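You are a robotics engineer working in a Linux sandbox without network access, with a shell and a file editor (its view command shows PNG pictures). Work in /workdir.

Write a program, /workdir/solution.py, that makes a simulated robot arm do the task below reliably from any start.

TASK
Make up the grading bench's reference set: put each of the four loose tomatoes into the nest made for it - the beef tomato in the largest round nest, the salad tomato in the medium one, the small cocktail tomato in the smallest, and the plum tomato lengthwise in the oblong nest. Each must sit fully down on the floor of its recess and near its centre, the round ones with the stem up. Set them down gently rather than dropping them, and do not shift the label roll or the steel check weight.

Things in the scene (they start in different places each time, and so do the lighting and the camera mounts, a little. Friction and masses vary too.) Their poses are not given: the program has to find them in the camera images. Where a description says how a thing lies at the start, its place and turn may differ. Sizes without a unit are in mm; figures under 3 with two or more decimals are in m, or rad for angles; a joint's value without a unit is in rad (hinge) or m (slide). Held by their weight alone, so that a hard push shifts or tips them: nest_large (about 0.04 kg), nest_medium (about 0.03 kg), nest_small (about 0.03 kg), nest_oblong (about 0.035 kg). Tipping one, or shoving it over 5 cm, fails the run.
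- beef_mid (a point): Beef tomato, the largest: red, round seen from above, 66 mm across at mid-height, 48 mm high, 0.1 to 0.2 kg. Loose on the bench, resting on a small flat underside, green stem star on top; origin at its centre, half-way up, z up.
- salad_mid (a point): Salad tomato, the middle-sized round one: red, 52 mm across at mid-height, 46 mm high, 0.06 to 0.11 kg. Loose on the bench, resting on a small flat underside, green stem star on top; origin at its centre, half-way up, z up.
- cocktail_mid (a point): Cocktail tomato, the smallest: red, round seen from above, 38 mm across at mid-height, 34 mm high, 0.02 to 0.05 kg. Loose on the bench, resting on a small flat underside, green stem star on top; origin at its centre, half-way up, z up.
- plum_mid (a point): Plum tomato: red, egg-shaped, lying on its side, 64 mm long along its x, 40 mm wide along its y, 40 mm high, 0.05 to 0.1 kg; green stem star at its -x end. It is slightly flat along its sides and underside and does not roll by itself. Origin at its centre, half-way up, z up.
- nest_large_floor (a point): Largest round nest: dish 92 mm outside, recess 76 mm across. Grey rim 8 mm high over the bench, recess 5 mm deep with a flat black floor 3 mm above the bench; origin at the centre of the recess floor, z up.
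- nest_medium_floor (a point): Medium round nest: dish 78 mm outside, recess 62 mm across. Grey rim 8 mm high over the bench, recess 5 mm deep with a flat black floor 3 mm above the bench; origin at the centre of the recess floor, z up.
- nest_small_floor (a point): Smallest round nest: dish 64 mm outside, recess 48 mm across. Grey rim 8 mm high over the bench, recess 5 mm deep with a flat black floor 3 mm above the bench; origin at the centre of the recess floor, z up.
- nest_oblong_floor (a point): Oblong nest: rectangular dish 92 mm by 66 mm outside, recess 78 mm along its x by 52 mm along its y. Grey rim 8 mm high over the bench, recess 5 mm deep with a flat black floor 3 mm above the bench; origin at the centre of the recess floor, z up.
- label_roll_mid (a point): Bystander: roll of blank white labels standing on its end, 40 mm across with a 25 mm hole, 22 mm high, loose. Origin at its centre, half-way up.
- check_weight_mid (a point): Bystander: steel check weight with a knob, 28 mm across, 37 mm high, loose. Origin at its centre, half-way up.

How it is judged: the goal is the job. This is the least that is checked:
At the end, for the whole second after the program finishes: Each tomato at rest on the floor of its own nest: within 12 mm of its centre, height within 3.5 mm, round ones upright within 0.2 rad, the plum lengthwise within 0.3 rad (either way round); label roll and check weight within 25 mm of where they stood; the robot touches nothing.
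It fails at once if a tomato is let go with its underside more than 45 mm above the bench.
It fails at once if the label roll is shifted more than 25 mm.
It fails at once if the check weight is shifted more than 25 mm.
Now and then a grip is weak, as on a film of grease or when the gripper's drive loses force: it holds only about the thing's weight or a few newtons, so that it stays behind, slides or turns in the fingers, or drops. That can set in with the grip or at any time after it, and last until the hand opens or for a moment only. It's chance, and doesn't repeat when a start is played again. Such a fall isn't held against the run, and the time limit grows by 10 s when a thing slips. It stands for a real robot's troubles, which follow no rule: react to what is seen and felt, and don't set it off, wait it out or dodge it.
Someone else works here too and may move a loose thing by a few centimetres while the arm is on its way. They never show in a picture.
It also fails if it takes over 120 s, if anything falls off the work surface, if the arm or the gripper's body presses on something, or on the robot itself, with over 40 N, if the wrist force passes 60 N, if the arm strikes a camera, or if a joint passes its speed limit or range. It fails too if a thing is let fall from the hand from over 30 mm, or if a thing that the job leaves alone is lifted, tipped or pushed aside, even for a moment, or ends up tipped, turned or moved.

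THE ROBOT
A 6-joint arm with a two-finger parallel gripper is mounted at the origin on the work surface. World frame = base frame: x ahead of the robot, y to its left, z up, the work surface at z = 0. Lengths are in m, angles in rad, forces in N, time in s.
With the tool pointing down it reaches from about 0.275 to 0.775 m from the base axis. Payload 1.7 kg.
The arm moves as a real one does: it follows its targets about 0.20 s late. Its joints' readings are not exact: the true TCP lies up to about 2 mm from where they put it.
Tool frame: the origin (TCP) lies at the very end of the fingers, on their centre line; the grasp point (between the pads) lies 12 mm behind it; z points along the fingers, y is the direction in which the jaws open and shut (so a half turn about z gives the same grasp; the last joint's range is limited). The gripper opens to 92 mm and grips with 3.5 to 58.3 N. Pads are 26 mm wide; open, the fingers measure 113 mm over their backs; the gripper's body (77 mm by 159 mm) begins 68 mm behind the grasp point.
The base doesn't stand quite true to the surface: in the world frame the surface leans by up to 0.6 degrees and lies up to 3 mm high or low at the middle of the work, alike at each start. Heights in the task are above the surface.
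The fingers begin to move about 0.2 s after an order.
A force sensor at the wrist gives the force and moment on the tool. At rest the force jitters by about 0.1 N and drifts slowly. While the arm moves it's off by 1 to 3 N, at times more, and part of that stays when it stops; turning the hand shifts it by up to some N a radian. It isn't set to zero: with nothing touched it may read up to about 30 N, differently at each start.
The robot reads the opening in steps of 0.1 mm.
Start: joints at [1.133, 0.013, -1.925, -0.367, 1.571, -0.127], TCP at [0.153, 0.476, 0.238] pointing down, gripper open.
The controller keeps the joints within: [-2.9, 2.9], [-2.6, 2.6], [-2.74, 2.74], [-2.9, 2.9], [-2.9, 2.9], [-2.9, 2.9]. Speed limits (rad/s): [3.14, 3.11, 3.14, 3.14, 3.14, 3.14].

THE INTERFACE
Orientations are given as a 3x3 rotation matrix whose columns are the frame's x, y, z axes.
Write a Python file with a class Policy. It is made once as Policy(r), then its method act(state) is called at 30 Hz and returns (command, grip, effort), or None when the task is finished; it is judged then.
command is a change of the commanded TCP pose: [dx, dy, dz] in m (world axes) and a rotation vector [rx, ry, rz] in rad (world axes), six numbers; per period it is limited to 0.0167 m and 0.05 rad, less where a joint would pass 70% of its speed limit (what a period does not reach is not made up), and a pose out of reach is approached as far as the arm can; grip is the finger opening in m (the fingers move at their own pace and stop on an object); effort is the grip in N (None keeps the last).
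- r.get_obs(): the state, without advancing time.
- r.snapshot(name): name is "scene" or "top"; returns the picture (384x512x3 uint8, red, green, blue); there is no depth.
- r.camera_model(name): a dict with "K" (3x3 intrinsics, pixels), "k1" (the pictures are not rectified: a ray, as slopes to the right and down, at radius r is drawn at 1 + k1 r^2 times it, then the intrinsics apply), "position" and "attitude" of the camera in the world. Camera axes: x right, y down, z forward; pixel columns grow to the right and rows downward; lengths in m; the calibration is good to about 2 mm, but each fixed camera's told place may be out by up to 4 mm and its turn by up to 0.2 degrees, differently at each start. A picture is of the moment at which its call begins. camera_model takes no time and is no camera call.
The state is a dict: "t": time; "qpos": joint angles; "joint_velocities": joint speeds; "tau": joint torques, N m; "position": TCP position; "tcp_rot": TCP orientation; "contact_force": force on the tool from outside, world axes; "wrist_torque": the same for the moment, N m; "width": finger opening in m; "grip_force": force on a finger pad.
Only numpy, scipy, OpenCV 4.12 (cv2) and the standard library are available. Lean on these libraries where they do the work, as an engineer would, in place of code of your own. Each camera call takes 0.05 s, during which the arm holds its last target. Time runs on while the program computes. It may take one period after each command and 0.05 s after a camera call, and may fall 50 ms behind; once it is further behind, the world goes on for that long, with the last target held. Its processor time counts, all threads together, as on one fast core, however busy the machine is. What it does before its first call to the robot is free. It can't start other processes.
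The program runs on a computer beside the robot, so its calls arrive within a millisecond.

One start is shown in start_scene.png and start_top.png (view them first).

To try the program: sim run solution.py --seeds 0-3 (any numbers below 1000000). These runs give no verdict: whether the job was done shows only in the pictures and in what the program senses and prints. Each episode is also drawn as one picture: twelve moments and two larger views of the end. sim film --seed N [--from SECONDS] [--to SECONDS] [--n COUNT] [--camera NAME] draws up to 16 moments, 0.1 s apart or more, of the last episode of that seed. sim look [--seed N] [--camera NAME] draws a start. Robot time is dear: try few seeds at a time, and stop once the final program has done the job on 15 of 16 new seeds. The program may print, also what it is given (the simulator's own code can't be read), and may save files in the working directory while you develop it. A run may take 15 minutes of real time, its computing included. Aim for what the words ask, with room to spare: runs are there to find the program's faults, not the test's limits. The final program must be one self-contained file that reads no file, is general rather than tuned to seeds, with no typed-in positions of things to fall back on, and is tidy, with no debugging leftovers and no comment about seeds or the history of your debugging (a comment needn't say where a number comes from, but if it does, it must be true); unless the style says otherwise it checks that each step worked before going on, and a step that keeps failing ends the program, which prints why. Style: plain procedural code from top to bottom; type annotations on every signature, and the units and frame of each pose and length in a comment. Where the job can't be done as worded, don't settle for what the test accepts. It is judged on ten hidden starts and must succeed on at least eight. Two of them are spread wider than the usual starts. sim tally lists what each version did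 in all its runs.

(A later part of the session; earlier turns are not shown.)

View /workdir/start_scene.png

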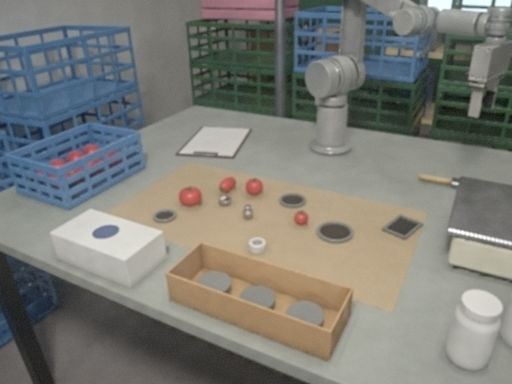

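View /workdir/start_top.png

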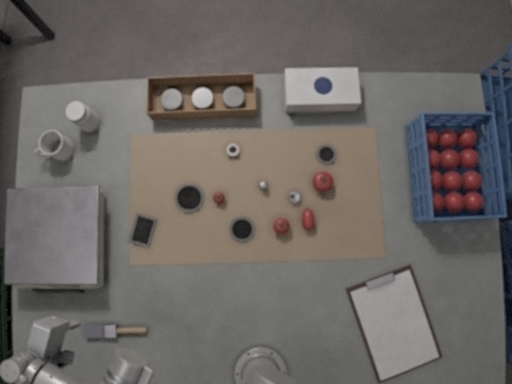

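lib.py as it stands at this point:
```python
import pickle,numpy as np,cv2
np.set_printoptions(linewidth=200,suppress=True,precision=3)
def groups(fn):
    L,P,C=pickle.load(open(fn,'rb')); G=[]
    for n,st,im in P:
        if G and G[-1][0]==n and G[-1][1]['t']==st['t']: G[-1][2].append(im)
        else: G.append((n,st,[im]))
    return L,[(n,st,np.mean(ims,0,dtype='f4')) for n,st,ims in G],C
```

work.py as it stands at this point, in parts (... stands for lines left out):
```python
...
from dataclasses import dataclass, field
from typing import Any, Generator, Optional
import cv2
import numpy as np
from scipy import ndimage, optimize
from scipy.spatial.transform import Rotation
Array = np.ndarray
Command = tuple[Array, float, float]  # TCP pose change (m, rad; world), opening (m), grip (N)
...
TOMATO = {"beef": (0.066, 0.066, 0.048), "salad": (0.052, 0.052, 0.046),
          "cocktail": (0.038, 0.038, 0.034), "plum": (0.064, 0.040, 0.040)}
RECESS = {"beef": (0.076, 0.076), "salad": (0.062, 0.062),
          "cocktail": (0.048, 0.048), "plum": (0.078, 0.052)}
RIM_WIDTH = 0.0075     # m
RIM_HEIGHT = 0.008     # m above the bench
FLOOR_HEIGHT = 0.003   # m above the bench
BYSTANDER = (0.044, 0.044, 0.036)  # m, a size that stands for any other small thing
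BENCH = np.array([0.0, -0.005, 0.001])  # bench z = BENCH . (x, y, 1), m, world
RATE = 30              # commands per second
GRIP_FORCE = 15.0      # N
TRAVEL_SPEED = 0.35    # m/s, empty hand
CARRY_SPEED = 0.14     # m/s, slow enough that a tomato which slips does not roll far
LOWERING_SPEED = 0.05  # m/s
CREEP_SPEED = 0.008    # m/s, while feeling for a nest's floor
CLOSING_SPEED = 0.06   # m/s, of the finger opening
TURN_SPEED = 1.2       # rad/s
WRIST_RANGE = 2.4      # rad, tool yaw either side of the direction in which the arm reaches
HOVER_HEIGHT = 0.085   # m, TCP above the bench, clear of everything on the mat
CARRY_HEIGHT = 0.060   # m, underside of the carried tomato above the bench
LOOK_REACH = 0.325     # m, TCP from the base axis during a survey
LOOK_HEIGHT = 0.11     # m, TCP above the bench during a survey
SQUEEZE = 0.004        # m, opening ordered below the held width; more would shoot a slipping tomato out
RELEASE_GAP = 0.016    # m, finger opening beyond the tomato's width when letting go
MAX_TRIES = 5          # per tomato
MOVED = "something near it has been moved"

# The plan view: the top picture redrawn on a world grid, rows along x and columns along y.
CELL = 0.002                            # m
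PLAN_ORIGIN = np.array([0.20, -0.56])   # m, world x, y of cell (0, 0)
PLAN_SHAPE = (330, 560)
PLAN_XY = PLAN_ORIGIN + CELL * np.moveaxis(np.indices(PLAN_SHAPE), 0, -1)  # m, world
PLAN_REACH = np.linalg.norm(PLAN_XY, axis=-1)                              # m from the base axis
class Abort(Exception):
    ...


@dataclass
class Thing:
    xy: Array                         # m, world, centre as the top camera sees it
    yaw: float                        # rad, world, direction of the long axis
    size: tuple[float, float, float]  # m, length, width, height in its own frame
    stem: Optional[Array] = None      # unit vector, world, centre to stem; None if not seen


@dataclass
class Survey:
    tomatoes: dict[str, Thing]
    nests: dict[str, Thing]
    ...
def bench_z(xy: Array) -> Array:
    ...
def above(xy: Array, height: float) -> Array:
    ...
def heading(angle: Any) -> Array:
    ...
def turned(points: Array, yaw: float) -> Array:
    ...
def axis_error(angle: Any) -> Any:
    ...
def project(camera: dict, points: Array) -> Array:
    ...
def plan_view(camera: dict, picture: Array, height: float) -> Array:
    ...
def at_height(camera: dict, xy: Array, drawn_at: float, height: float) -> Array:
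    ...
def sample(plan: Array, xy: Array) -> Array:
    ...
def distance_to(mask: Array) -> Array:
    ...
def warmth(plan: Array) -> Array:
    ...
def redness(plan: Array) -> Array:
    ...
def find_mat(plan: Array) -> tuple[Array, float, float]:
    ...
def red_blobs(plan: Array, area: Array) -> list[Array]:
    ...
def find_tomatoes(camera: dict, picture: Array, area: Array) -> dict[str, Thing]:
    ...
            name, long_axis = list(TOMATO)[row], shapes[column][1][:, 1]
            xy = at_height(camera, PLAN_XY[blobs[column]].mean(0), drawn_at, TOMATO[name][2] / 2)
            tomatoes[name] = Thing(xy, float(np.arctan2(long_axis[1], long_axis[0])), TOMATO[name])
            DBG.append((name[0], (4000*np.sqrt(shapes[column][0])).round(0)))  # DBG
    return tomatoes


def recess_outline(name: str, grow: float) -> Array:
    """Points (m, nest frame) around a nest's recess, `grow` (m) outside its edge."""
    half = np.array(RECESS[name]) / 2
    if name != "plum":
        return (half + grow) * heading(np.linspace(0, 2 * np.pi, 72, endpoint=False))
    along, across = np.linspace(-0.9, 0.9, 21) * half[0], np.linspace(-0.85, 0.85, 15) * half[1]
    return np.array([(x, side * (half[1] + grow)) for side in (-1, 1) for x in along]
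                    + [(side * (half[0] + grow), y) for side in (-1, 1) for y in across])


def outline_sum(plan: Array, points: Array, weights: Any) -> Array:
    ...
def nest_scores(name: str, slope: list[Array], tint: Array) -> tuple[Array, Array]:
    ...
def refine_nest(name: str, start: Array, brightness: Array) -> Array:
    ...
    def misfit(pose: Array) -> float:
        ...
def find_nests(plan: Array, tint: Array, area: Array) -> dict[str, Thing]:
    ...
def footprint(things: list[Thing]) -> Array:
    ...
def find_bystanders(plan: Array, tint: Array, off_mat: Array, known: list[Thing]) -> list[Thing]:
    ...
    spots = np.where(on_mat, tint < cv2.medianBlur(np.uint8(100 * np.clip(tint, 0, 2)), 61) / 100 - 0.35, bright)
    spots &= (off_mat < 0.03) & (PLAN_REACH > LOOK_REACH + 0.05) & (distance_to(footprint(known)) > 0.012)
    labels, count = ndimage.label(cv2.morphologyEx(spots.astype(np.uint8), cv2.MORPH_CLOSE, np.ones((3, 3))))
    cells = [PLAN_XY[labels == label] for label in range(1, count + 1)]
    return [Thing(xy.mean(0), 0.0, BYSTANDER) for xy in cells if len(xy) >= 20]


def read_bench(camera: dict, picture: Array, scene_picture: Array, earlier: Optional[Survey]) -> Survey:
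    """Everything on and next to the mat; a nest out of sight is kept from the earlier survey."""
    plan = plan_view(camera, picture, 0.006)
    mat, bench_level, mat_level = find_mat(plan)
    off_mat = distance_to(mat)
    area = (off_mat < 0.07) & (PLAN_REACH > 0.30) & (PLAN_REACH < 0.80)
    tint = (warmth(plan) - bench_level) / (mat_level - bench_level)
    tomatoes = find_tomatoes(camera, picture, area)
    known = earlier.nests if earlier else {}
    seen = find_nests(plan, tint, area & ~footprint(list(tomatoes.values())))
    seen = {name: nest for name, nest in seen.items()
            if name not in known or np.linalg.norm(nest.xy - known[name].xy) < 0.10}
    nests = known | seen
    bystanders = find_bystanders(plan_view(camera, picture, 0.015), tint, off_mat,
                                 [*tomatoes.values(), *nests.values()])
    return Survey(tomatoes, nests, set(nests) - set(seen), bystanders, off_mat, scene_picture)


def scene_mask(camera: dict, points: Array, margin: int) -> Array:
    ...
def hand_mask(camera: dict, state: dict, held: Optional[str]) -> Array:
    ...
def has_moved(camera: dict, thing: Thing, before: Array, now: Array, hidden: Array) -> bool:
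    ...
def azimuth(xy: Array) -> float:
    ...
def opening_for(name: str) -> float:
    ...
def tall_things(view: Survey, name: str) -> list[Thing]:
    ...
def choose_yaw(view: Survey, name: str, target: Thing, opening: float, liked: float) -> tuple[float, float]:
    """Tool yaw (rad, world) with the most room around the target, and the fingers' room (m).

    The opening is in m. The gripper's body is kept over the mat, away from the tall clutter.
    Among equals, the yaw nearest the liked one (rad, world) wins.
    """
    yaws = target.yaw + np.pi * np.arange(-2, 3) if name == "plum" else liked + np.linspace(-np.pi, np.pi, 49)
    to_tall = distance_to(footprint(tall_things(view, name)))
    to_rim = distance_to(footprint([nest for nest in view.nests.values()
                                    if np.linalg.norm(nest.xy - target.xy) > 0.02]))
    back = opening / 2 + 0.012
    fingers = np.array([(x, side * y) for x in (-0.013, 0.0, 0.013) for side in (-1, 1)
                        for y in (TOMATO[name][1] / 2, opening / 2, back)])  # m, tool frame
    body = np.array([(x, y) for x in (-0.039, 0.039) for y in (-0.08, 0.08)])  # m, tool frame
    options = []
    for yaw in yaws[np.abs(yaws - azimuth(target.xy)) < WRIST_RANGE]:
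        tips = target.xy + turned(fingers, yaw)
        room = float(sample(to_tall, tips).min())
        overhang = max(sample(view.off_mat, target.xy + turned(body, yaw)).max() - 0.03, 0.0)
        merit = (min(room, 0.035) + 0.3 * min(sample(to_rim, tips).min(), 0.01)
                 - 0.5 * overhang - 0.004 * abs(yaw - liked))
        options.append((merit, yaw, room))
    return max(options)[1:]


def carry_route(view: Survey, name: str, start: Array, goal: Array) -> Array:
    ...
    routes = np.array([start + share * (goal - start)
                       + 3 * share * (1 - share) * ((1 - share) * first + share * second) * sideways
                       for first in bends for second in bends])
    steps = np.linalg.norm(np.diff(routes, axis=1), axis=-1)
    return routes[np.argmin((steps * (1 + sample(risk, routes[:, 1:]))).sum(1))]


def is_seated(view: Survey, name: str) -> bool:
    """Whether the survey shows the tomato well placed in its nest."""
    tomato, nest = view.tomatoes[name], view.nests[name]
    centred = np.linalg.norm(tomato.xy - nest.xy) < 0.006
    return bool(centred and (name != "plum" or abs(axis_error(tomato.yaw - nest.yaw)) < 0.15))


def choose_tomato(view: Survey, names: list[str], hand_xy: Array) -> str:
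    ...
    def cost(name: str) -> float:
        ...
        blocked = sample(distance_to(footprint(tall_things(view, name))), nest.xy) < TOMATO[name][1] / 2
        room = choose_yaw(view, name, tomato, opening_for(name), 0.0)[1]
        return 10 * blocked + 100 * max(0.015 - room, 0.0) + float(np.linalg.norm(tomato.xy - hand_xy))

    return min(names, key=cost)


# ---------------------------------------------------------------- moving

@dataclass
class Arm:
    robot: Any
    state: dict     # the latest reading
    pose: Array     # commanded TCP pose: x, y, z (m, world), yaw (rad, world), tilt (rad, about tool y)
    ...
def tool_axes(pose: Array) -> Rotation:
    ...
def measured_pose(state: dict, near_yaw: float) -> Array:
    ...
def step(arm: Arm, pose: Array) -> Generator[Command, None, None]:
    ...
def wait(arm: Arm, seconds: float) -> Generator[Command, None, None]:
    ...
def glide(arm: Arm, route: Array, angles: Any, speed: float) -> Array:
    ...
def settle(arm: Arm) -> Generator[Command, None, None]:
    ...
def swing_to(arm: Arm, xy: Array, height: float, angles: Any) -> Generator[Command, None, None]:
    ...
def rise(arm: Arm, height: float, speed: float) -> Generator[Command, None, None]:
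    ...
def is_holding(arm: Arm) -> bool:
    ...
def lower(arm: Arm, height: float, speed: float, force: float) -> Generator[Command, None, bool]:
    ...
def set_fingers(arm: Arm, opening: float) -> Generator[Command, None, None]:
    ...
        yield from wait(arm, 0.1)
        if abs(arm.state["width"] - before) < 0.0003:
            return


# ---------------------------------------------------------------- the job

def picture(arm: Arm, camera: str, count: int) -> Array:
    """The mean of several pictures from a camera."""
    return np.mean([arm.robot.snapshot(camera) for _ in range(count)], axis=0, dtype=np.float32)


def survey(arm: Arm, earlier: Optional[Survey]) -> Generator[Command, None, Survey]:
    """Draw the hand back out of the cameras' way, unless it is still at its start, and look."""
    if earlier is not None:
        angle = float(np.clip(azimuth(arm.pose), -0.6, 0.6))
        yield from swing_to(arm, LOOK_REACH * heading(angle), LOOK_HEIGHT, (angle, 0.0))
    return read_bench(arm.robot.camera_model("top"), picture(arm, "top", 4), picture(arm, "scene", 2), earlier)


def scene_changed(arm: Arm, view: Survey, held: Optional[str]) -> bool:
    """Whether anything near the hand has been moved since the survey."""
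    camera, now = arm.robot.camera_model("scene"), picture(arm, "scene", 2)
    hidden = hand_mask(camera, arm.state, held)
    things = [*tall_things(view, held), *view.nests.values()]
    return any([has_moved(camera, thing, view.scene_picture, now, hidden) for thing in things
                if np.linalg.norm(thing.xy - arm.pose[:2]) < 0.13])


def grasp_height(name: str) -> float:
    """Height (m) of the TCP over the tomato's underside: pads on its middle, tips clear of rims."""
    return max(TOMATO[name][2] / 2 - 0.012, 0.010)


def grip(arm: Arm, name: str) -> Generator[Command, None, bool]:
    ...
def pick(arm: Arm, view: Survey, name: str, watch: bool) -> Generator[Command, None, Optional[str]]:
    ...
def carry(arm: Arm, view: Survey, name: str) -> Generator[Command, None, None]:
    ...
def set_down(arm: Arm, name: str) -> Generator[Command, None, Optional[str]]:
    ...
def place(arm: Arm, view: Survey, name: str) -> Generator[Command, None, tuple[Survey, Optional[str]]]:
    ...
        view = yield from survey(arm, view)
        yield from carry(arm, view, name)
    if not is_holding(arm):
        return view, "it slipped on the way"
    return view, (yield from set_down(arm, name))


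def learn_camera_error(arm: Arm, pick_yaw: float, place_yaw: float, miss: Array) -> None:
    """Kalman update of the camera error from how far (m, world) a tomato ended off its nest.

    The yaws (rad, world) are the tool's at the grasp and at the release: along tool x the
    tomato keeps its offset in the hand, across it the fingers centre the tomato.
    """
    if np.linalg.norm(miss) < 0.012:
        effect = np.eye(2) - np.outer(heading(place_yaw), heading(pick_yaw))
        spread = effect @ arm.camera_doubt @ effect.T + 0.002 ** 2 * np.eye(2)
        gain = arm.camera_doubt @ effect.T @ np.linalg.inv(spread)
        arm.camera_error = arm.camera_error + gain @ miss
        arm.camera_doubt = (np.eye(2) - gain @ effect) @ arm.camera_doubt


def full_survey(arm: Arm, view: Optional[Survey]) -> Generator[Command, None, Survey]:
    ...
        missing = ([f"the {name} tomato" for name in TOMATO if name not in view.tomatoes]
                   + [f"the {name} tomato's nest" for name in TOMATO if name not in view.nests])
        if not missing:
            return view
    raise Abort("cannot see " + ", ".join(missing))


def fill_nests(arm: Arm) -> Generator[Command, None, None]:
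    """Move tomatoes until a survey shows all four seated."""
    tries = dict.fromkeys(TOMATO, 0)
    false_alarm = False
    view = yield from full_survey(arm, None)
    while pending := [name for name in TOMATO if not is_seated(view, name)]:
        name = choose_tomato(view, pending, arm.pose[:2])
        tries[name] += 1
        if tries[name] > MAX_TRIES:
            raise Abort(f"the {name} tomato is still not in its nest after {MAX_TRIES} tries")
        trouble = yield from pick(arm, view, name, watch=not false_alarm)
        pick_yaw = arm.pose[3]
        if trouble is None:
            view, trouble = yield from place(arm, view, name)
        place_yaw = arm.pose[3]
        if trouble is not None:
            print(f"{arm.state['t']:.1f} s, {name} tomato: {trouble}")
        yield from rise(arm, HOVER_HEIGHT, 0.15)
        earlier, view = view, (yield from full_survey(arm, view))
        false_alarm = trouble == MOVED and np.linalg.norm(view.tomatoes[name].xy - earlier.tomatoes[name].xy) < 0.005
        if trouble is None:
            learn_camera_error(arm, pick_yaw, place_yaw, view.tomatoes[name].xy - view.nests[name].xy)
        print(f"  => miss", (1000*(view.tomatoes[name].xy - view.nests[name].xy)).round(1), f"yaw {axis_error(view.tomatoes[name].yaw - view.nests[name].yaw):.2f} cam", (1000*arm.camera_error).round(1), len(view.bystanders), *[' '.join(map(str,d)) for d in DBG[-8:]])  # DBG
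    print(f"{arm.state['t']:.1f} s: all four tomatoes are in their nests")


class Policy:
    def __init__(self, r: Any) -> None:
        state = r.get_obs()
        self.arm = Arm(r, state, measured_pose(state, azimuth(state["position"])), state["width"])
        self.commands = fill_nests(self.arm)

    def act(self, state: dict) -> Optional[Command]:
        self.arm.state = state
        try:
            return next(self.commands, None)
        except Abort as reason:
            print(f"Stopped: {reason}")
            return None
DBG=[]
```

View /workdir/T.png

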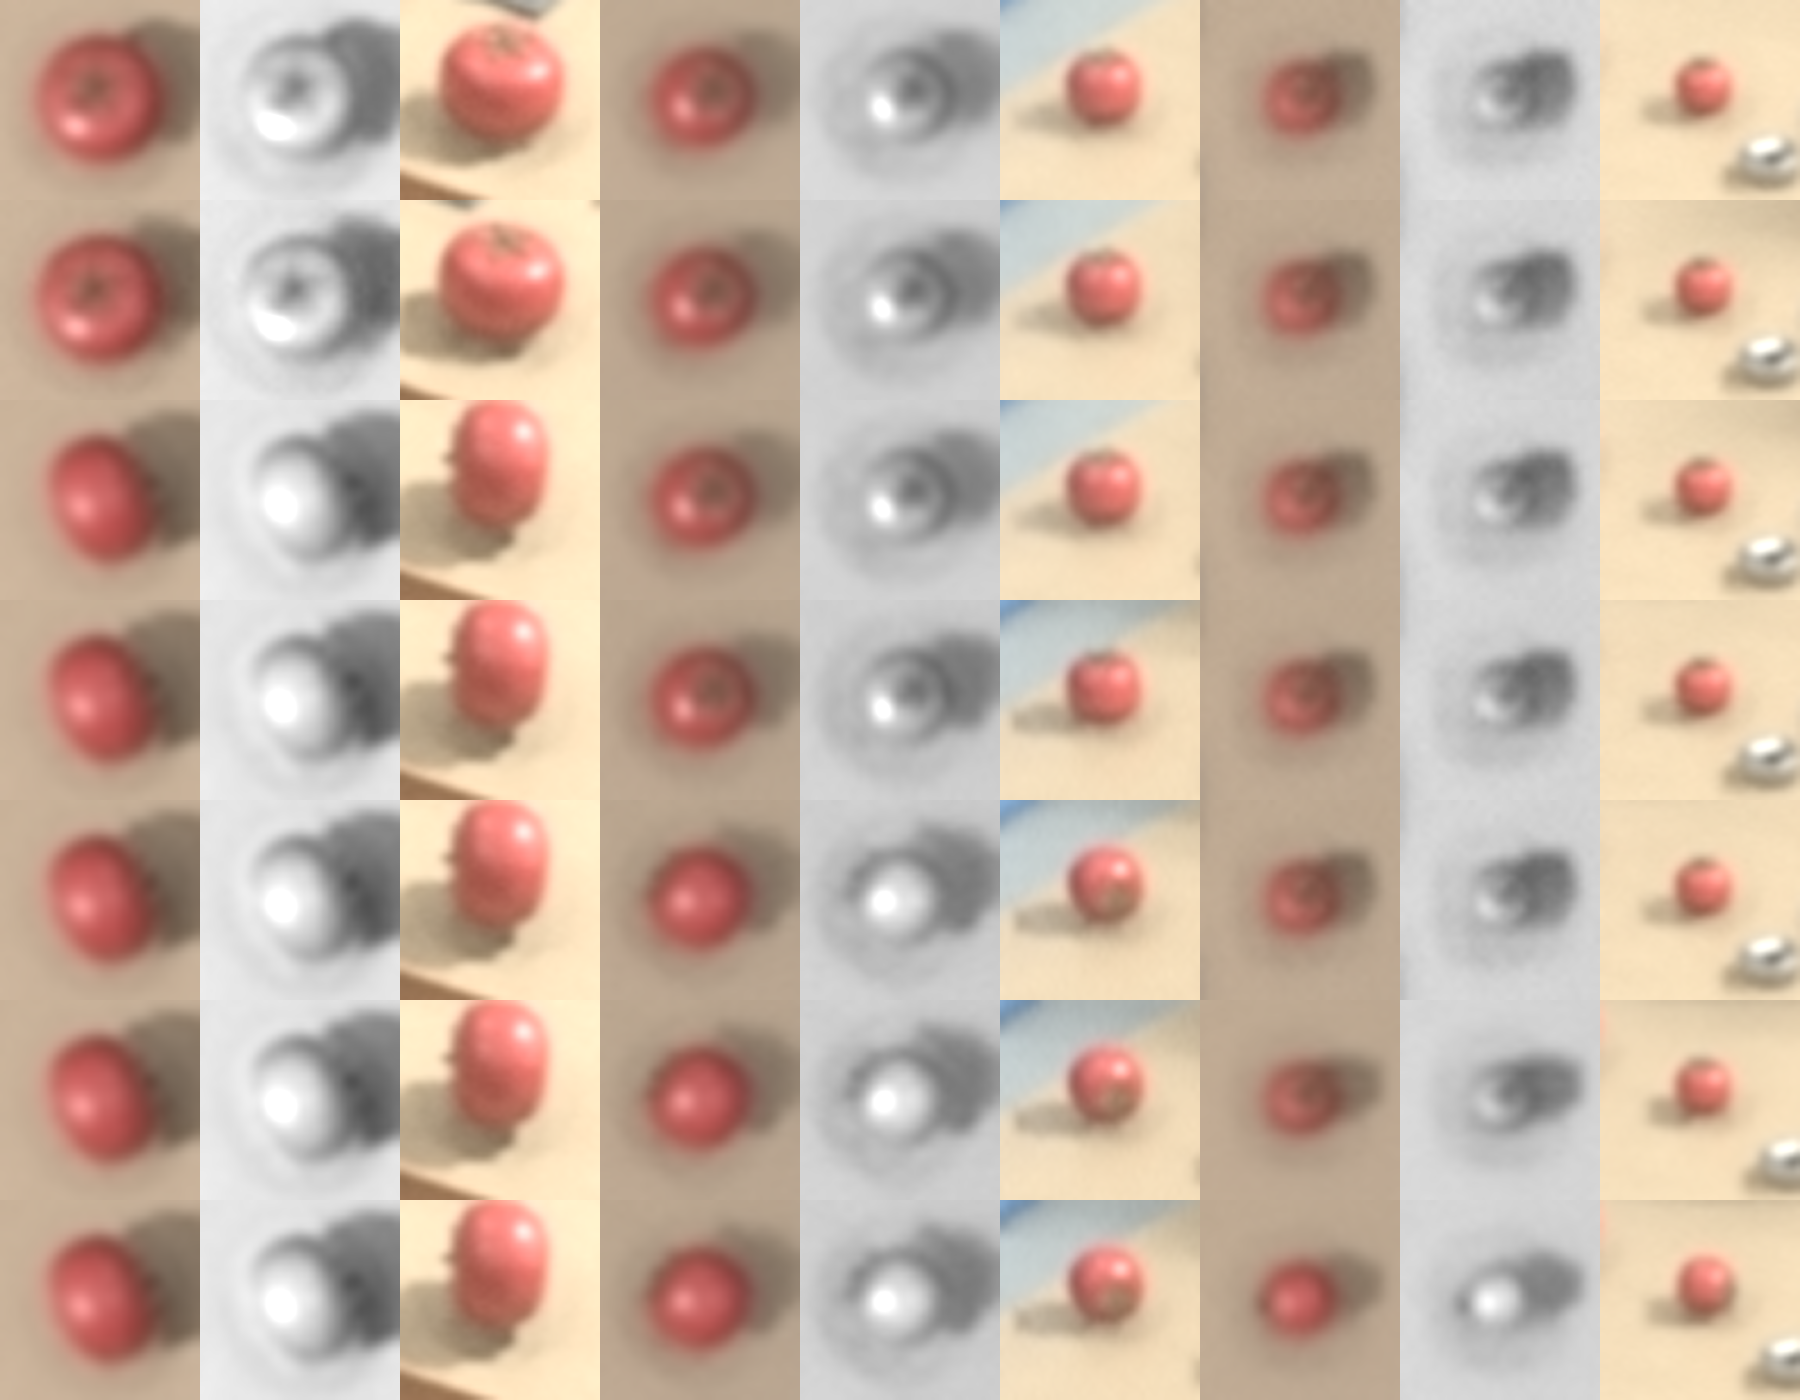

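```bash
cd /workdir; cat > v4.py <<'E'
from lib import *
import work as S,sys
from scipy import ndimage
def spot(cam,im,P,sig=0.7,k=7):
    R=cv2.GaussianBlur(im[...,0],(0,0),sig)
    cl=cv2.morphologyEx(R,cv2.MORPH_CLOSE,cv2.getStructuringElement(cv2.MORPH_ELLIPSE,(k,k)))
    u=S.project(cam,P); return ndimage.map_coordinates(1-R/cl,[u[...,1],u[...,0]],order=1)
def hess(cam,im,P,sig):
    R=np.log(im[...,0]+10)
    a,b,c=[ndimage.gaussian_filter(R,sig,order=o) for o in((2,0),(0,2),(1,1))]
    lam=((a+b)/2-np.hypot((a-b)/2,c))*sig**2
    u=S.project(cam,P); return ndimage.map_coordinates(lam,[u[...,1],u[...,0]],order=1)
def feats(C,top,sc,v,side=()):
    o=[]
    for n in('beef','salad','cocktail'):
        t=v.tomatoes[n]; H=t.size[2]
        g=np.stack(np.meshgrid(*[np.linspace(-.004,.004,5)]*2),-1).reshape(-1,2)
        o.append(f"{n[0]} {spot(C['top'],top,S.above(t.xy+g,H)).max():.3f} {100*hess(C['top'],top,S.above(t.xy+g,H),1.1).max():5.1f}")
        if n in side:
            a=np.arange(24)*np.pi/12; P=S.above(t.xy+(H/2+.003)*S.heading(a),t.size[0]/2)
            print(n,'top',(100*hess(C['top'],top,P,1.1)).round(0).astype(int),'\n    sc',(100*hess(C['scene'],sc,P,1.4)).round(0).astype(int))
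    return ' | '.join(o)
if __name__=='__main__':
  for i in range(16):
    d=pickle.load(open(f'data/d{i}.pkl','rb')); C={n:d[n][1] for n in d}; top=d['top'][0].astype('f4')
    print(i,feats(C,top,None,S.read_bench(C['top'],top,None,None)))
  for fn in(6,7,8,9,10):
    L,G,C=groups(f'logs/l{fn}.pkl'); v=None
    T=[g for g in G if g[0]=='top']
    for k,g in enumerate(T):
        sc=[h for h in G if h[0]=='scene' and h[1]['t']==g[1]['t']][0][2]
        v=S.read_bench(C['top'],g[2],None,v)
        if len(v.tomatoes)==4 and (fn==10 or k>=len(T)-2): print(fn,k,feats(C,g[2],sc,v,('beef','salad','cocktail') if (fn,k)==(10,6) else ()))
E
python3 v4.py
```

```text
0 b 0.170   3.9 | s 0.097   2.9 | c 0.177   2.7
1 b 0.181   3.6 | s 0.107   3.8 | c 0.019   1.3
2 b 0.142   2.9 | s 0.092   3.5 | c 0.143   2.4
3 b 0.153   3.4 | s 0.118   3.9 | c 0.089   2.7
4 b 0.152   3.2 | s 0.142   3.5 | c 0.094   2.9
5 b 0.241   5.9 | s 0.135   4.6 | c 0.087   2.0
6 b 0.147   2.7 | s 0.041   1.2 | c 0.128   1.4
7 b 0.185   3.9 | s 0.111   2.4 | c 0.115   3.0
8 b 0.142   2.7 | s 0.087   2.7 | c 0.050   1.7
9 b 0.179   4.2 | s 0.104   2.6 | c 0.033   1.2
10 b 0.110   2.0 | s 0.102   3.2 | c 0.078   2.3
11 b 0.148   3.0 | s 0.123   3.3 | c 0.130   2.8
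12 b 0.176   4.1 | s 0.127   4.4 | c 0.035   2.2
13 b 0.106   2.2 | s 0.118   4.0 | c 0.051   1.8
14 b 0.195   3.6 | s 0.117   3.5 | c 0.077   2.8
15 b 0.156   3.4 | s 0.079   2.7 | c 0.093   2.5
6 3 b 0.154   2.8 | s 0.119   3.9 | c 0.097   2.6
6 4 b 0.167   3.4 | s 0.134   3.7 | c 0.100   2.7
7 7 b 0.129   2.9 | s 0.105   3.3 | c 0.169   2.3
7 8 b 0.135   3.0 | s 0.136   3.2 | c 0.023   1.2
8 4 b 0.212   5.3 | s 0.083   2.5 | c 0.097   2.1
8 5 b 0.207   5.2 | s 0.074   2.3 | c 0.045   2.5
9 3 b 0.172   3.6 | s 0.113   3.6 | c 0.056   2.4
9 4 b 0.176   3.6 | s 0.099   3.1 | c 0.044   2.0
10 0 b 0.175   3.6 | s 0.111   3.6 | c 0.026   1.5
10 1 b 0.181   4.1 | s 0.113   3.5 | c 0.028   1.5
10 2 b 0.000  -0.9 | s 0.108   3.5 | c 0.030   1.5
10 3 b 0.000  -0.8 | s 0.090   2.7 | c 0.027   1.8
10 4 b 0.000  -0.9 | s 0.000  -1.3 | c 0.028   1.5
10 5 b 0.000  -1.0 | s 0.000  -1.3 | c 0.037   2.0
beef top [ 1  0  0  0 -1 -2 -1 -1 -1 -1 -1 -1  0 -1 -2 -1 -1 -1 -2  3 -2  0  0 -1] 
    sc [-1 -1 -2  0 -4 -4 -3 -2 -3 -3 -1 -2 -1 -1 -2 -2  0  1 -4 -6 -3 -1  0  0]
salad top [-1 -1  1  0  2  0  0 -2 -1  0 -1 -1 -1 -1 -1 -2  0  0  0  0  0  0  0  0] 
    sc [-3  1  1 -1  1  2  2  1 -1 -1 -1 -2 -3 -3 -3 -4 -2  0 -1 -6 -6 -4 -3 -3]
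cocktail top [-1 -1 -1  0 -1 -1  1  1 -1 -1 -1 -1  0 -1 -1 -1 -1  0  1  0  0  1 -1 -1] 
    sc [-1  2  3  2  0  0  1  2  2  2  1  0 -4 -5 -3 -1  0  0 -3 -4 -3 -3 -2 -2]
10 6 b 0.000  -1.0 | s 0.000  -1.3 | c 0.005  -2.4
```

```bash
cd /workdir; python3 - <<'E'
s=open('work.py').read()
def rep(a,b):
    global s
    assert s.count(a)==1,(s.count(a),a); s=s.replace(a,b)
def between(a,b,new):
    global s
    i=s.index(a); j=s.index(b,i); s=s[:i]+new+s[j:]
rep("    stem: Optional[Array] = None      # unit vector, world, centre to stem; None if not seen","    toppled: bool = False             # a round tomato on its side; its yaw then points to its stem")
rep('''def recess_outline''','''def dark_spot(camera: dict, picture: Array, points: Array, blur: float) -> Array:
    """How much the picture, blurred by some pixels, dips to a dark spot at world points (m)."""
    level = np.log(picture[..., 0] + 10.0)
    rows, columns, mixed = (
        ndimage.map_coordinates(ndimage.gaussian_filter(level, blur, order=order),
                                project(camera, points)[:, ::-1].T, order=1)
        for order in ((2, 0), (0, 2), (1, 1)))
    return blur ** 2 * ((rows + columns) / 2 - np.hypot((rows - columns) / 2, mixed))


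def check_stem(cameras: dict[str, dict], pictures: dict[str, Array], tomato: Thing) -> Thing:
    """The round tomato unchanged if its stem shows on top, otherwise marked as toppled."""
    _, width, height = tomato.size
    angles = np.linspace(0, 2 * np.pi, 24, endpoint=False)
    crown = tomato.xy + np.concatenate([share * height * heading(angles) for share in (0.03, 0.09, 0.15)])
    DBG.append(('stem', (100*dark_spot(cameras["top"], pictures["top"], above(crown, height), 1.1).max()).round(1)))  # DBG
    if dark_spot(cameras["top"], pictures["top"], above(crown, height), 1.1).max() > 0.003:
        return tomato
    xy = at_height(cameras["top"], tomato.xy, height / 2, width / 2)
    ring = above(xy + (height / 2 + 0.003) * heading(angles), width / 2)
    evidence = (dark_spot(cameras["top"], pictures["top"], ring, 1.1)
                + 0.5 * np.maximum(dark_spot(cameras["scene"], pictures["scene"], ring, 1.4), 0.0))
    return Thing(xy, float(angles[np.argmax(evidence)]), (width, width, width), toppled=True)


def recess_outline''')
rep("def read_bench(camera: dict, picture: Array, scene_picture: Array, earlier: Optional[Survey])","def read_bench(cameras: dict[str, dict], pictures: dict[str, Array], earlier: Optional[Survey])")
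rep("    plan = plan_view(camera, picture, 0.006)\n","    camera, picture = cameras[\"top\"], pictures[\"top\"]\n    plan = plan_view(camera, picture, 0.006)\n")
rep("    tomatoes = find_tomatoes(camera, picture, area)\n","""    tomatoes = {name: tomato if name == "plum" else check_stem(cameras, pictures, tomato)
                for name, tomato in find_tomatoes(camera, picture, area).items()}
""")
rep("off_mat, scene_picture)","off_mat, pictures[\"scene\"])")
rep('''    return read_bench(arm.robot.camera_model("top"), picture(arm, "top", 4), picture(arm, "scene", 2), earlier)''','''    pictures = {"top": mean_picture(arm, "top", 4), "scene": mean_picture(arm, "scene", 2)}
    return read_bench({name: arm.robot.camera_model(name) for name in pictures}, pictures, earlier)''')
rep("def picture(","def mean_picture("); rep('), picture(arm, "scene", 2)','), mean_picture(arm, "scene", 2)')
rep('''    yaws = target.yaw + np.pi * np.arange(-2, 3) if name == "plum" else liked + np.linspace(-np.pi, np.pi, 49)
''','''    if name == "plum" or target.toppled:
        yaws = target.yaw + np.pi * np.arange(-3, 4)
    else:
        yaws = liked + np.linspace(-np.pi, np.pi, 49)
''')
between('def is_seated','# ---------------------------------------------------------------- moving','''def righting_place(view: Survey, name: str, stem_side: float) -> tuple[Array, float]:
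    """A clear spot (m, world xy) and tool yaw (rad, world) at which to release a toppled tomato.

    The stem lies along tool x times stem_side (+1 or -1); the hand leans over the other side.
    """
    tall = tall_things(view, name)
    to_tall = distance_to(footprint(tall))
    to_any = distance_to(footprint(tall + list(view.nests.values())) | (view.off_mat > 0))
    roll = np.array([(0.0, 0.0), (-0.03 * stem_side, 0.0)])  # m, from the spot, in the tool's yaw frame
    body = np.array([(-x * stem_side, y) for x in (0.05, 0.08, 0.11) for y in np.linspace(-0.08, 0.08, 7)])
    options = []
    for reach in np.arange(0.42, 0.63, 0.025):
        for angle in np.arange(-0.6, 0.61, 0.06):
            for yaw in (angle - np.pi / 2, angle + np.pi / 2):
                xy = reach * heading(angle)
                room = min(sample(to_any, xy + turned(roll, yaw)).min() - 0.05,
                           sample(to_tall, xy + turned(body, yaw)).min(),
                           0.03 - sample(view.off_mat, xy + turned(body, yaw)).max())
                options.append((room - 0.02 * np.linalg.norm(xy - view.tomatoes[name].xy), room, reach, angle, yaw))
    _, room, reach, angle, yaw = max(options)
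    if room < 0.005:
        raise Abort(f"there is no clear place to stand the {name} tomato up")
    return reach * heading(angle), yaw


def is_seated(view: Survey, name: str) -> bool:
    """Whether the survey shows the tomato well placed in its nest."""
    tomato, nest = view.tomatoes[name], view.nests[name]
    lined_up = name != "plum" or abs(axis_error(tomato.yaw - nest.yaw)) < 0.15
    return bool(lined_up and not tomato.toppled and np.linalg.norm(tomato.xy - nest.xy) < 0.006)


def choose_tomato(view: Survey, names: list[str], hand_xy: Array) -> str:
    """The next tomato: one with a free nest and room for the fingers, near the hand (m, world).

    A toppled one stands tall and goes first. The plum, which the hand must turn, waits until
    a round one has shown the camera's error. Mere centring comes last.
    """
    def cost(name: str) -> float:
        tomato, nest = view.tomatoes[name], view.nests[name]
        blocked = sample(distance_to(footprint(tall_things(view, name))), nest.xy) < TOMATO[name][1] / 2
        room = choose_yaw(view, name, tomato, opening_for(name), 0.0)[1]
        return float(10 * blocked - 5 * tomato.toppled + 100 * max(0.012 - room, 0.0)
                     + (name == "plum" and len(names) == len(TOMATO))
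                     + (np.linalg.norm(tomato.xy - nest.xy) < 0.012) + np.linalg.norm(tomato.xy - hand_xy))

    return min(names, key=cost)


''')
between('def grasp_height','def learn_camera','''def grasp_height(size: tuple[float, float, float]) -> float:
    """TCP height (m) over the underside of a tomato of this size (m): on its middle, clear of rims."""
    return max(size[2] / 2 - 0.012, 0.010)


def grip(arm: Arm, name: str) -> Generator[Command, None, bool]:
    """Close the fingers gently on the tomato; True if they hold it firmly, else open them again."""
    length, width, _ = TOMATO[name]
    wide = arm.opening
    for opening in np.arange(wide, width - SQUEEZE, -CLOSING_SPEED / RATE):
        arm.opening = float(opening)
        yield from wait(arm, 1 / RATE)
    yield from set_fingers(arm, 0.6 * width)
    print(f"   width {arm.state['width']:.4f} grip {arm.state['grip_force']:.1f}")  # DBG
    if 0.7 * width < arm.state["width"] < length + 0.006 and arm.state["grip_force"] > GRIP_FORCE / 2:
        arm.opening = arm.state["width"] - SQUEEZE
        return True
    yield from set_fingers(arm, wide)
    return False


def pick(arm: Arm, view: Survey, name: str, watch: bool) -> Generator[Command, None, Optional[str]]:
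    """Grasp the tomato and lift it to carrying height. Returns what went wrong, or None."""
    tomato = view.tomatoes[name]
    liked_yaw = azimuth(tomato.xy + view.nests[name].xy)
    for opening in opening_for(name) - np.array([0.0, 0.006, 0.012]):
        yaw, room = choose_yaw(view, name, tomato, opening, liked_yaw)
        if room > 0.008:
            break
    if room <= 0.0:
        raise Abort(f"there is no room for the fingers beside the {name} tomato")
    print(f"  pick {name} t={arm.state['t']:.1f} {tomato.xy.round(3)} yaw {yaw:.2f} room {room:.3f} {'TOPPLED %.2f'%tomato.yaw if tomato.toppled else ''}")  # DBG
    arm.opening = float(opening)
    yield from swing_to(arm, tomato.xy - arm.camera_error, HOVER_HEIGHT, (yaw, 0.0))
    if watch and scene_changed(arm, view, None):
        return MOVED
    nested = any(np.linalg.norm(nest.xy - tomato.xy) < nest.size[1] / 2 + 0.01 for nest in view.nests.values())
    if not (yield from lower(arm, grasp_height(tomato.size) + nested * FLOOR_HEIGHT, LOWERING_SPEED, 4.0)):
        return "the fingers struck something"
    if not (yield from grip(arm, name)) and not (yield from grip(arm, name)):
        return "the fingers got no firm hold"
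    yield from rise(arm, grasp_height(tomato.size) + CARRY_HEIGHT, 0.08)
    yield from wait(arm, 0.15)
    return None if is_holding(arm) else SLIPPED


def carry(arm: Arm, view: Survey, name: str, xy: Array, height: float, angles: Any) -> Generator[Command, None, None]:
    """Carry the held tomato to world xy (m) at a TCP height (m), ending at yaw, tilt (rad).

    It stops early if the tomato is lost.
    """
    route = carry_route(view, name, arm.pose[:2], xy - arm.camera_error)
    for pose in glide(arm, above(route, height), angles, CARRY_SPEED):
        if not is_holding(arm):
            break
        yield from step(arm, pose)
    yield from settle(arm)


def set_down(arm: Arm, name: str, height: float, doubt: float) -> Generator[Command, None, Optional[str]]:
    """Lower the held tomato until it lands, and let go. Returns what went wrong, or None.

    It is expected to land with the TCP at a height (m) above the bench, give or take doubt (m).
    """
    if is_holding(arm):
        yield from lower(arm, height + doubt + 0.002, LOWERING_SPEED, 4.0)
    if is_holding(arm):
        yield from lower(arm, height - doubt, CREEP_SPEED, 1.0)
    if not is_holding(arm):
        return SLIPPED
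    yield from set_fingers(arm, TOMATO[name][1] + RELEASE_GAP)
    return None


def stand_up(arm: Arm, view: Survey, name: str) -> Generator[Command, None, Optional[str]]:
    """Release the held, toppled tomato tilted so far that it rolls back onto its underside.

    Returns what went wrong, or None.
    """
    tomato = view.tomatoes[name]
    stem_side = float(np.sign(np.cos(tomato.yaw - arm.pose[3])))
    xy, yaw = righting_place(view, name, stem_side)
    yield from carry(arm, view, name, xy, arm.pose[2] - bench_z(arm.pose[:2]), (yaw, -stem_side * RIGHTING_TILT))
    return (yield from set_down(arm, name, tomato.size[2] / 2 - 0.003, 0.006))


def place(arm: Arm, view: Survey, name: str) -> Generator[Command, None, tuple[Survey, Optional[str]]]:
    """Put the held tomato into its nest. Returns the latest survey and what went wrong, or None."""
    height = grasp_height(TOMATO[name])
    for attempt in range(3):
        if attempt > 0 or name in view.covered:
            view = yield from survey(arm, view)
        nest = view.nests[name]
        yaw, room = choose_yaw(view, name, nest, TOMATO[name][1] + RELEASE_GAP, arm.pose[3])
        print(f"  place {name} t={arm.state['t']:.1f} {nest.xy.round(3)} yaw {yaw:.2f} room {room:.3f}")  # DBG
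        yield from carry(arm, view, name, nest.xy, height + CARRY_HEIGHT, (yaw, 0.0))
        if not is_holding(arm) or not scene_changed(arm, view, name):
            break
        print(f"{arm.state['t']:.1f} s, {name} tomato's nest: {MOVED}")
    return view, (yield from set_down(arm, name, height + FLOOR_HEIGHT, 0.003))


''')
between('def fill_nests','class Policy','''def fill_nests(arm: Arm) -> Generator[Command, None, None]:
    """Move tomatoes until a survey shows all four seated."""
    tries = dict.fromkeys(TOMATO, 0)
    last_start = LAST_START
    false_alarm = False
    view = yield from full_survey(arm, None)
    while pending := [name for name in TOMATO if not is_seated(view, name)]:
        name = choose_tomato(view, pending, arm.pose[:2])
        tomato = view.tomatoes[name]
        tries[name] += 1
        if tries[name] > MAX_TRIES:
            raise Abort(f"the {name} tomato is still not seated after {MAX_TRIES} tries")
        if arm.state["t"] > last_start:
            raise Abort("no time is left to seat: " + ", ".join(pending))

        trouble = yield from pick(arm, view, name, watch=not false_alarm)
        pick_yaw = arm.pose[3]
        if trouble is None and tomato.toppled:
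            print(f"{arm.state['t']:.1f} s, {name} tomato: its stem is not up, standing it up")
            trouble = yield from stand_up(arm, view, name)
        elif trouble is None:
            view, trouble = yield from place(arm, view, name)
        place_yaw = arm.pose[3]
        if trouble is not None:
            print(f"{arm.state['t']:.1f} s, {name} tomato: {trouble}")

        yield from rise(arm, HOVER_HEIGHT, 0.15)
        view = yield from full_survey(arm, view)
        false_alarm = trouble == MOVED and np.linalg.norm(view.tomatoes[name].xy - tomato.xy) < 0.005
        if trouble == SLIPPED:
            last_start += SLIP_ALLOWANCE
        if trouble is None and not tomato.toppled:
            learn_camera_error(arm, pick_yaw, place_yaw, view.tomatoes[name].xy - view.nests[name].xy)
        print(f"  => miss", (1000*(view.tomatoes[name].xy - view.nests[name].xy)).round(1), f"yaw {axis_error(view.tomatoes[name].yaw - view.nests[name].yaw):.2f} cam", (1000*arm.camera_error).round(1), len(view.bystanders), *[d[1] for d in DBG[-11:] if d[0]=='stem'])  # DBG
    print(f"{arm.state['t']:.1f} s: all four tomatoes are in their nests")


''')
rep('MOVED = "something near it has been moved"\n','''LAST_START = 104.0     # s, no move is begun later than this
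SLIP_ALLOWANCE = 10.0  # s, added to the time limit by a slip
MOVED = "something near it has been moved"
SLIPPED = "it slipped from the fingers"
''')
rep("HOVER_HEIGHT = 0.085","RIGHTING_TILT = 0.9    # rad, turn given to a tomato on its side\nHOVER_HEIGHT = 0.085")
open('work.py','w').write(s)
E
cat > exp3.py <<'E'

_fill=fill_nests
def fill_nests(arm):
    view = yield from full_survey(arm, None)
    name=NAME
    T=0.75; xy=view.tomatoes[name].xy-[0.002,0.002]; yaw=azimuth(xy)-np.pi/2*np.sign(xy[1])
    arm.opening=opening_for(name); h=TOMATO[name][2]/2+0.002
    def tcp(t): return xy+0.006*tool_axes(np.array([0,0,0,yaw,t])).as_matrix()[:2,2]
    yield from swing_to(arm,tcp(-T),0.1,(yaw,-T))
    yield from lower(arm,h-0.006*np.cos(T),0.05,4)
    ok=yield from grip(arm,name)
    yield from rise(arm,0.06,0.08)
    yield from swing_to(arm,tcp(T),0.06,(yaw,T))
    yield from lower(arm,TOMATO[name][1]/2+0.004,0.05,4); yield from lower(arm,h-0.008,0.008,1)
    yield from set_fingers(arm,0.092)
    yield from rise(arm,0.1,0.15)
    yield from survey(arm, view); print('toppled on purpose toward',yaw)
    yield from _fill(arm)
E
(cat work.py exp3.py tail.py; echo "NAME='cocktail'") > dev2.py; sim run dev2.py --seeds 15;(cat work.py exp3.py tail.py; echo "NAME='beef'") > dev2.py; sim run dev2.py --seeds 0; (cat work.py exp3.py tail.py; echo "NAME='salad'") > dev2.py; sim run dev2.py --seeds 3
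```

```text
seed 15: ran (100.94 s, 5.61 s of it while the program computed)
  peaks (forces smoothed over 0.04 s; joint_speed as a share of its limit): {'wrist_N': 3.49, 'joint_speed': 0.67}
  printed:
    logs/l11.pkl
       width 0.0368 grip 15.0
       touch v=0.008 h=0.0160 goal 0.0110 F=1.9 w=0.0368
    toppled on purpose toward 0.8271091314591301
      pick cocktail t=17.1 [ 0.397 -0.361] yaw 0.79 room 0.192 TOPPLED 0.79
       width 0.0369 grip 15.0
    25.1 s, cocktail tomato: its stem is not up, standing it up
       touch v=0.008 h=0.0183 goal 0.0100 F=2.0 w=0.0369
      => miss [ -26.9 -253.6] yaw -1.35 cam [0. 0.] 3 2.7 2.8 -2.5
      pick cocktail t=34.9 [ 0.445 -0.316] yaw -1.31 room 0.114 TOPPLED 1.83
       width 0.0378 grip 15.0
    41.4 s, cocktail tomato: its stem is not up, standing it up
       touch v=0.008 h=0.0149 goal 0.0100 F=2.0 w=0.0378
      => miss [  -2.  -241.6] yaw -0.82 cam [0. 0.] 3 2.8 2.6 -2.2
      pick cocktail t=51.1 [ 0.47  -0.304] yaw -0.79 room 0.084 TOPPLED 2.36
       width 0.0369 grip 15.0
    57.7 s, cocktail tomato: its stem is not up, standing it up
       touch v=0.008 h=0.0165 goal 0.0100 F=1.8 w=0.0369
      => miss [ -34.  -259.2] yaw 1.54 cam [0. 0.] 3 2.7 2.8 -1.5
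      pick cocktail t=66.6 [ 0.438 -0.322] yaw -1.57 room 0.130 TOPPLED 1.57
       width 0.0368 grip 15.0
    73.2 s, cocktail tomato: its stem is not up, standing it up
       touch v=0.008 h=0.0172 goal 0.0100 F=1.5 w=0.0368
      => miss [ -33.1 -259.4] yaw -1.35 cam [0. 0.] 3 2.6 2.7 -1.5
      pick cocktail t=82.7 [ 0.439 -0.322] yaw -1.31 room 0.121 TOPPLED 1.83
       width 0.0368 grip 15.0
    89.2 s, cocktail tomato: its stem is not up, standing it up
       touch v=0.008 h=0.0169 goal 0.0100 F=1.5 w=0.0368
      => miss [ -31.8 -259.3] yaw -0.89 cam [0. 0.] 3 2.6 2.8 -2.0
    Stopped: the cocktail tomato is still not seated after 5 tries
seed 15 drawn, picture: /workdir/pics/film_29_15.png
1 run
seed 0: ran (96.54 s, 5.34 s of it while the program computed)
  peaks (forces smoothed over 0.04 s; joint_speed as a share of its limit): {'wrist_N': 5.16, 'joint_speed': 0.6}
  printed:
    logs/l12.pkl
       width 0.0655 grip 15.0
       touch v=0.008 h=0.0295 goal 0.0180 F=2.4 w=0.0655
    toppled on purpose toward -1.270529208847116
      pick beef t=15.9 [0.678 0.213] yaw -1.31 room 0.077 TOPPLED 4.97
       width 0.0650 grip 15.0
    23.9 s, beef tomato: its stem is not up, standing it up
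      => miss [ -38.7 -312.2] yaw -1.35 cam [0. 0.] 3 4.0 3.8 1.4
      pick beef t=35.8 [ 0.453 -0.264] yaw -0.22 room 0.073 
       width 0.0650 grip 11.8
      place beef t=42.1 [0.492 0.048] yaw -0.22 room 0.069
       touch v=0.008 h=0.0153 goal 0.0120 F=4.2 w=0.0650
      => miss [1.3 3.6] yaw -0.47 cam [0.7 3. ] 3 3.5 3.8 1.8
      pick plum t=50.4 [0.392 0.298] yaw -0.35 room 0.092 
       width 0.0399 grip 15.0
      place plum t=57.1 [0.531 0.167] yaw -0.11 room 0.046
       mv 0.044 0.72 0.72 1.0
       touch v=0.008 h=0.0137 goal 0.0100 F=2.3 w=0.0399
      => miss [1.2 1.3] yaw 0.03 cam [0.5 3.7] 3 3.8 3.4 1.5
      pick cocktail t=64.7 [ 0.569 -0.188] yaw 0.36 room 0.038 
       width 0.0368 grip 15.0
      place cocktail t=71.7 [ 0.596 -0.001] yaw 0.76 room 0.038
       mv 0.044 0.74 0.74 0.0
       touch v=0.008 h=0.0133 goal 0.0100 F=3.3 w=0.0368
      => miss [ 1.3 -2.1] yaw -1.24 cam [2.5 3.2] 3 3.4 3.6 2.9
      pick salad t=80.3 [ 0.569 -0.312] yaw -0.36 room 0.136 
       width 0.0511 grip 15.0
      place salad t=87.2 [ 0.527 -0.094] yaw -0.36 room 0.049
       mv 0.044 0.68 0.68 0.0
       touch v=0.008 h=0.0187 goal 0.0110 F=4.8 w=0.0511
      => miss [-0.3  1. ] yaw -1.23 cam [2.8 3.4] 3 3.6 2.9 3.1
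    94.3 s: all four tomatoes are in their nests
seed 0 drawn, picture: /workdir/pics/film_30_0.png
1 run
seed 3: ran (109.57 s, 6.47 s of it while the program computed)
  peaks (forces smoothed over 0.04 s; joint_speed as a share of its limit): {'wrist_N': 3.68, 'joint_speed': 0.41}; upsets: ['beef was moved 25 mm at 3.0 s']
  printed:
    logs/l13.pkl
       width 0.0512 grip 15.0
       touch v=0.008 h=0.0194 goal 0.0170 F=2.5 w=0.0512
    toppled on purpose toward -1.313966544488519
      pick salad t=16.5 [0.644 0.169] yaw 1.31 room 0.022 TOPPLED 4.45
       width 0.0524 grip 15.0
    24.4 s, salad tomato: its stem is not up, standing it up
       touch v=0.008 h=0.0190 goal 0.0170 F=1.9 w=0.0524
      => miss [ 47.3 450.6] yaw 1.50 cam [0. 0.] 3 3.8 4.3 3.4
      pick salad t=34.1 [0.42  0.182] yaw -0.11 room 0.079 
       width 0.0511 grip 15.0
      place salad t=40.3 [ 0.372 -0.269] yaw -0.11 room 0.161
       touch v=0.008 h=0.0150 goal 0.0110 F=1.4 w=0.0511
      => miss [ 0.8 -1. ] yaw -1.56 cam [-0.1 -0.7] 3 3.5 3.1 3.7
      pick plum t=49.4 [ 0.446 -0.047] yaw 0.36 room 0.069 
       width 0.0399 grip 15.0
      place plum t=56.0 [0.542 0.32 ] yaw -0.40 room 0.084
       touch v=0.008 h=0.0130 goal 0.0100 F=2.7 w=0.0399
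      => miss [0.9 2.3] yaw -0.05 cam [ 1.6 -0.1] 3 3.9 3.1 3.4
      pick cocktail t=65.5 [0.429 0.354] yaw 1.15 room 0.042 
       width 0.0369 grip 15.0
      place cocktail t=72.2 [ 0.664 -0.246] yaw 1.15 room 0.088
       touch v=0.008 h=0.0143 goal 0.0100 F=1.3 w=0.0369
      => miss [1.2 0.3] yaw 1.36 cam [ 2.3 -0.3] 3 3.7 3.3 3.2
      pick beef t=83.9 [0.52  0.066] yaw 0.40 room 0.035 
       width 0.0651 grip 15.0
      place beef t=90.5 [ 0.516 -0.197] yaw 0.40 room 0.060
    91.1 s, beef tomato: it slipped from the fingers
      => miss [  1.4 262.3] yaw 1.52 cam [ 2.3 -0.3] 3 4.3 3.1 3.2
      pick beef t=92.8 [0.517 0.065] yaw 0.40 room 0.038 
       width 0.0650 grip 15.0
      place beef t=99.2 [ 0.515 -0.197] yaw 0.40 room 0.060
       touch v=0.008 h=0.0157 goal 0.0120 F=3.8 w=0.0650
      => miss [ 0.6 -1.3] yaw 1.47 cam [ 2.7 -0.6] 3 3.6 3.2 3.1
    107.2 s: all four tomatoes are in their nests
seed 3 drawn, picture: /workdir/pics/film_31_3.png
1 run
```

```bash
cd /workdir; sim film --seed 15 --from 29.5 --to 33 --n 16 --camera scene; python3 - <<'E'
from lib import *
import work as S
L,G,C=groups('logs/l11.pkl'); v=None; rows=[]
T=[g for g in G if g[0]=='top']
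for g in T:
    sc=[h for h in G if h[0]=='scene' and h[1]['t']==g[1]['t']][0][2]
    v=S.read_bench(C,{'top':g[2],'scene':sc},v); t=v.tomatoes['cocktail']; P=S.above(t.xy,.019); row=[]
    for cam,im,w in(('top',g[2],24),('scene',sc,24)):
        u=S.project(C[cam],P); q=cv2.resize(cv2.getRectSubPix(im,(w,w),tuple(map(float,u))),(240,240),interpolation=cv2.INTER_CUBIC)
        q=np.clip(q[...,::-1]*1.3,0,255).astype('u1').copy()
        e=(S.project(C[cam],S.above(t.xy+.02*S.heading(t.yaw),.019))-u)*10+120
        cv2.circle(q,tuple(e.astype(int).tolist()),3,(255,0,0)); row.append(q)
    rows.append(np.vstack(row))
cv2.imwrite('T.png',np.hstack(rows))
o0=None
for st,p,o in L:
    if abs(o-0.054)<1e-6 and o0!=o: print(st['t'],p,st['position'],st['qpos'],S.measured_pose(st,p[3]))
    o0=o
E
```

View /workdir/T.png

```text
picture: /workdir/pics/part_0_15.png
7.125 [ 0.395 -0.358  0.017  0.827 -0.75 ] [ 0.395 -0.357  0.018] [-1.13   0.649 -1.917 -0.657  2.255 -2.079] [ 0.395 -0.357  0.018  0.827 -0.751]
23.325 [ 0.397 -0.361  0.013  0.785  0.   ] [ 0.397 -0.361  0.014] [-0.856  0.631 -2.022 -1.082  1.572 -1.641] [ 0.397 -0.361  0.014  0.785 -0.001]
31.1917 [ 0.45  -0.308  0.022 -2.171 -0.9  ] [ 0.45  -0.308  0.021] [-0.4    0.792 -1.864 -0.866  0.696  1.853] [ 0.45  -0.308  0.021 -2.15  -0.895]
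39.6333 [ 0.445 -0.316  0.013 -1.309  0.   ] [ 0.445 -0.316  0.013] [-0.741  0.648 -1.991 -1.072  1.587  0.555] [ 0.445 -0.316  0.013 -1.295  0.006]
47.4333 [ 0.45  -0.308  0.018  0.971  0.9  ] [ 0.45  -0.308  0.017] [-0.399  0.794 -1.828 -0.781  0.694 -1.249] [ 0.45  -0.308  0.017  0.992  0.907]
55.9 [ 0.47  -0.304  0.013 -0.785  0.   ] [ 0.47  -0.304  0.013] [-0.694  0.671 -1.931 -1.027  1.587  0.077] [ 0.47  -0.304  0.013 -0.771  0.006]
63.0333 [ 0.45  -0.308  0.02   0.971  0.9  ] [ 0.45  -0.308  0.019] [-0.399  0.789 -1.829 -0.777  0.694 -1.249] [ 0.45  -0.308  0.019  0.992  0.906]
71.4 [ 0.438 -0.322  0.013 -1.571  0.   ] [ 0.438 -0.322  0.013] [-0.757  0.645 -2.003 -1.085  1.586  0.8  ] [ 0.438 -0.322  0.013 -1.557  0.005]
79.0667 [ 0.45  -0.308  0.02   0.971  0.9  ] [ 0.45  -0.308  0.02 ] [-0.399  0.787 -1.83  -0.776  0.694 -1.249] [ 0.45  -0.308  0.02   0.992  0.906]
87.4083 [ 0.439 -0.322  0.013 -1.309  0.   ] [ 0.439 -0.322  0.013] [-0.756  0.645 -1.997 -1.075  1.587  0.539] [ 0.439 -0.322  0.013 -1.295  0.006]
94.9083 [ 0.45  -0.308  0.02   0.971  0.9  ] [ 0.45  -0.308  0.019] [-0.399  0.788 -1.83  -0.776  0.694 -1.249] [ 0.45  -0.308  0.019  0.992  0.906]
```

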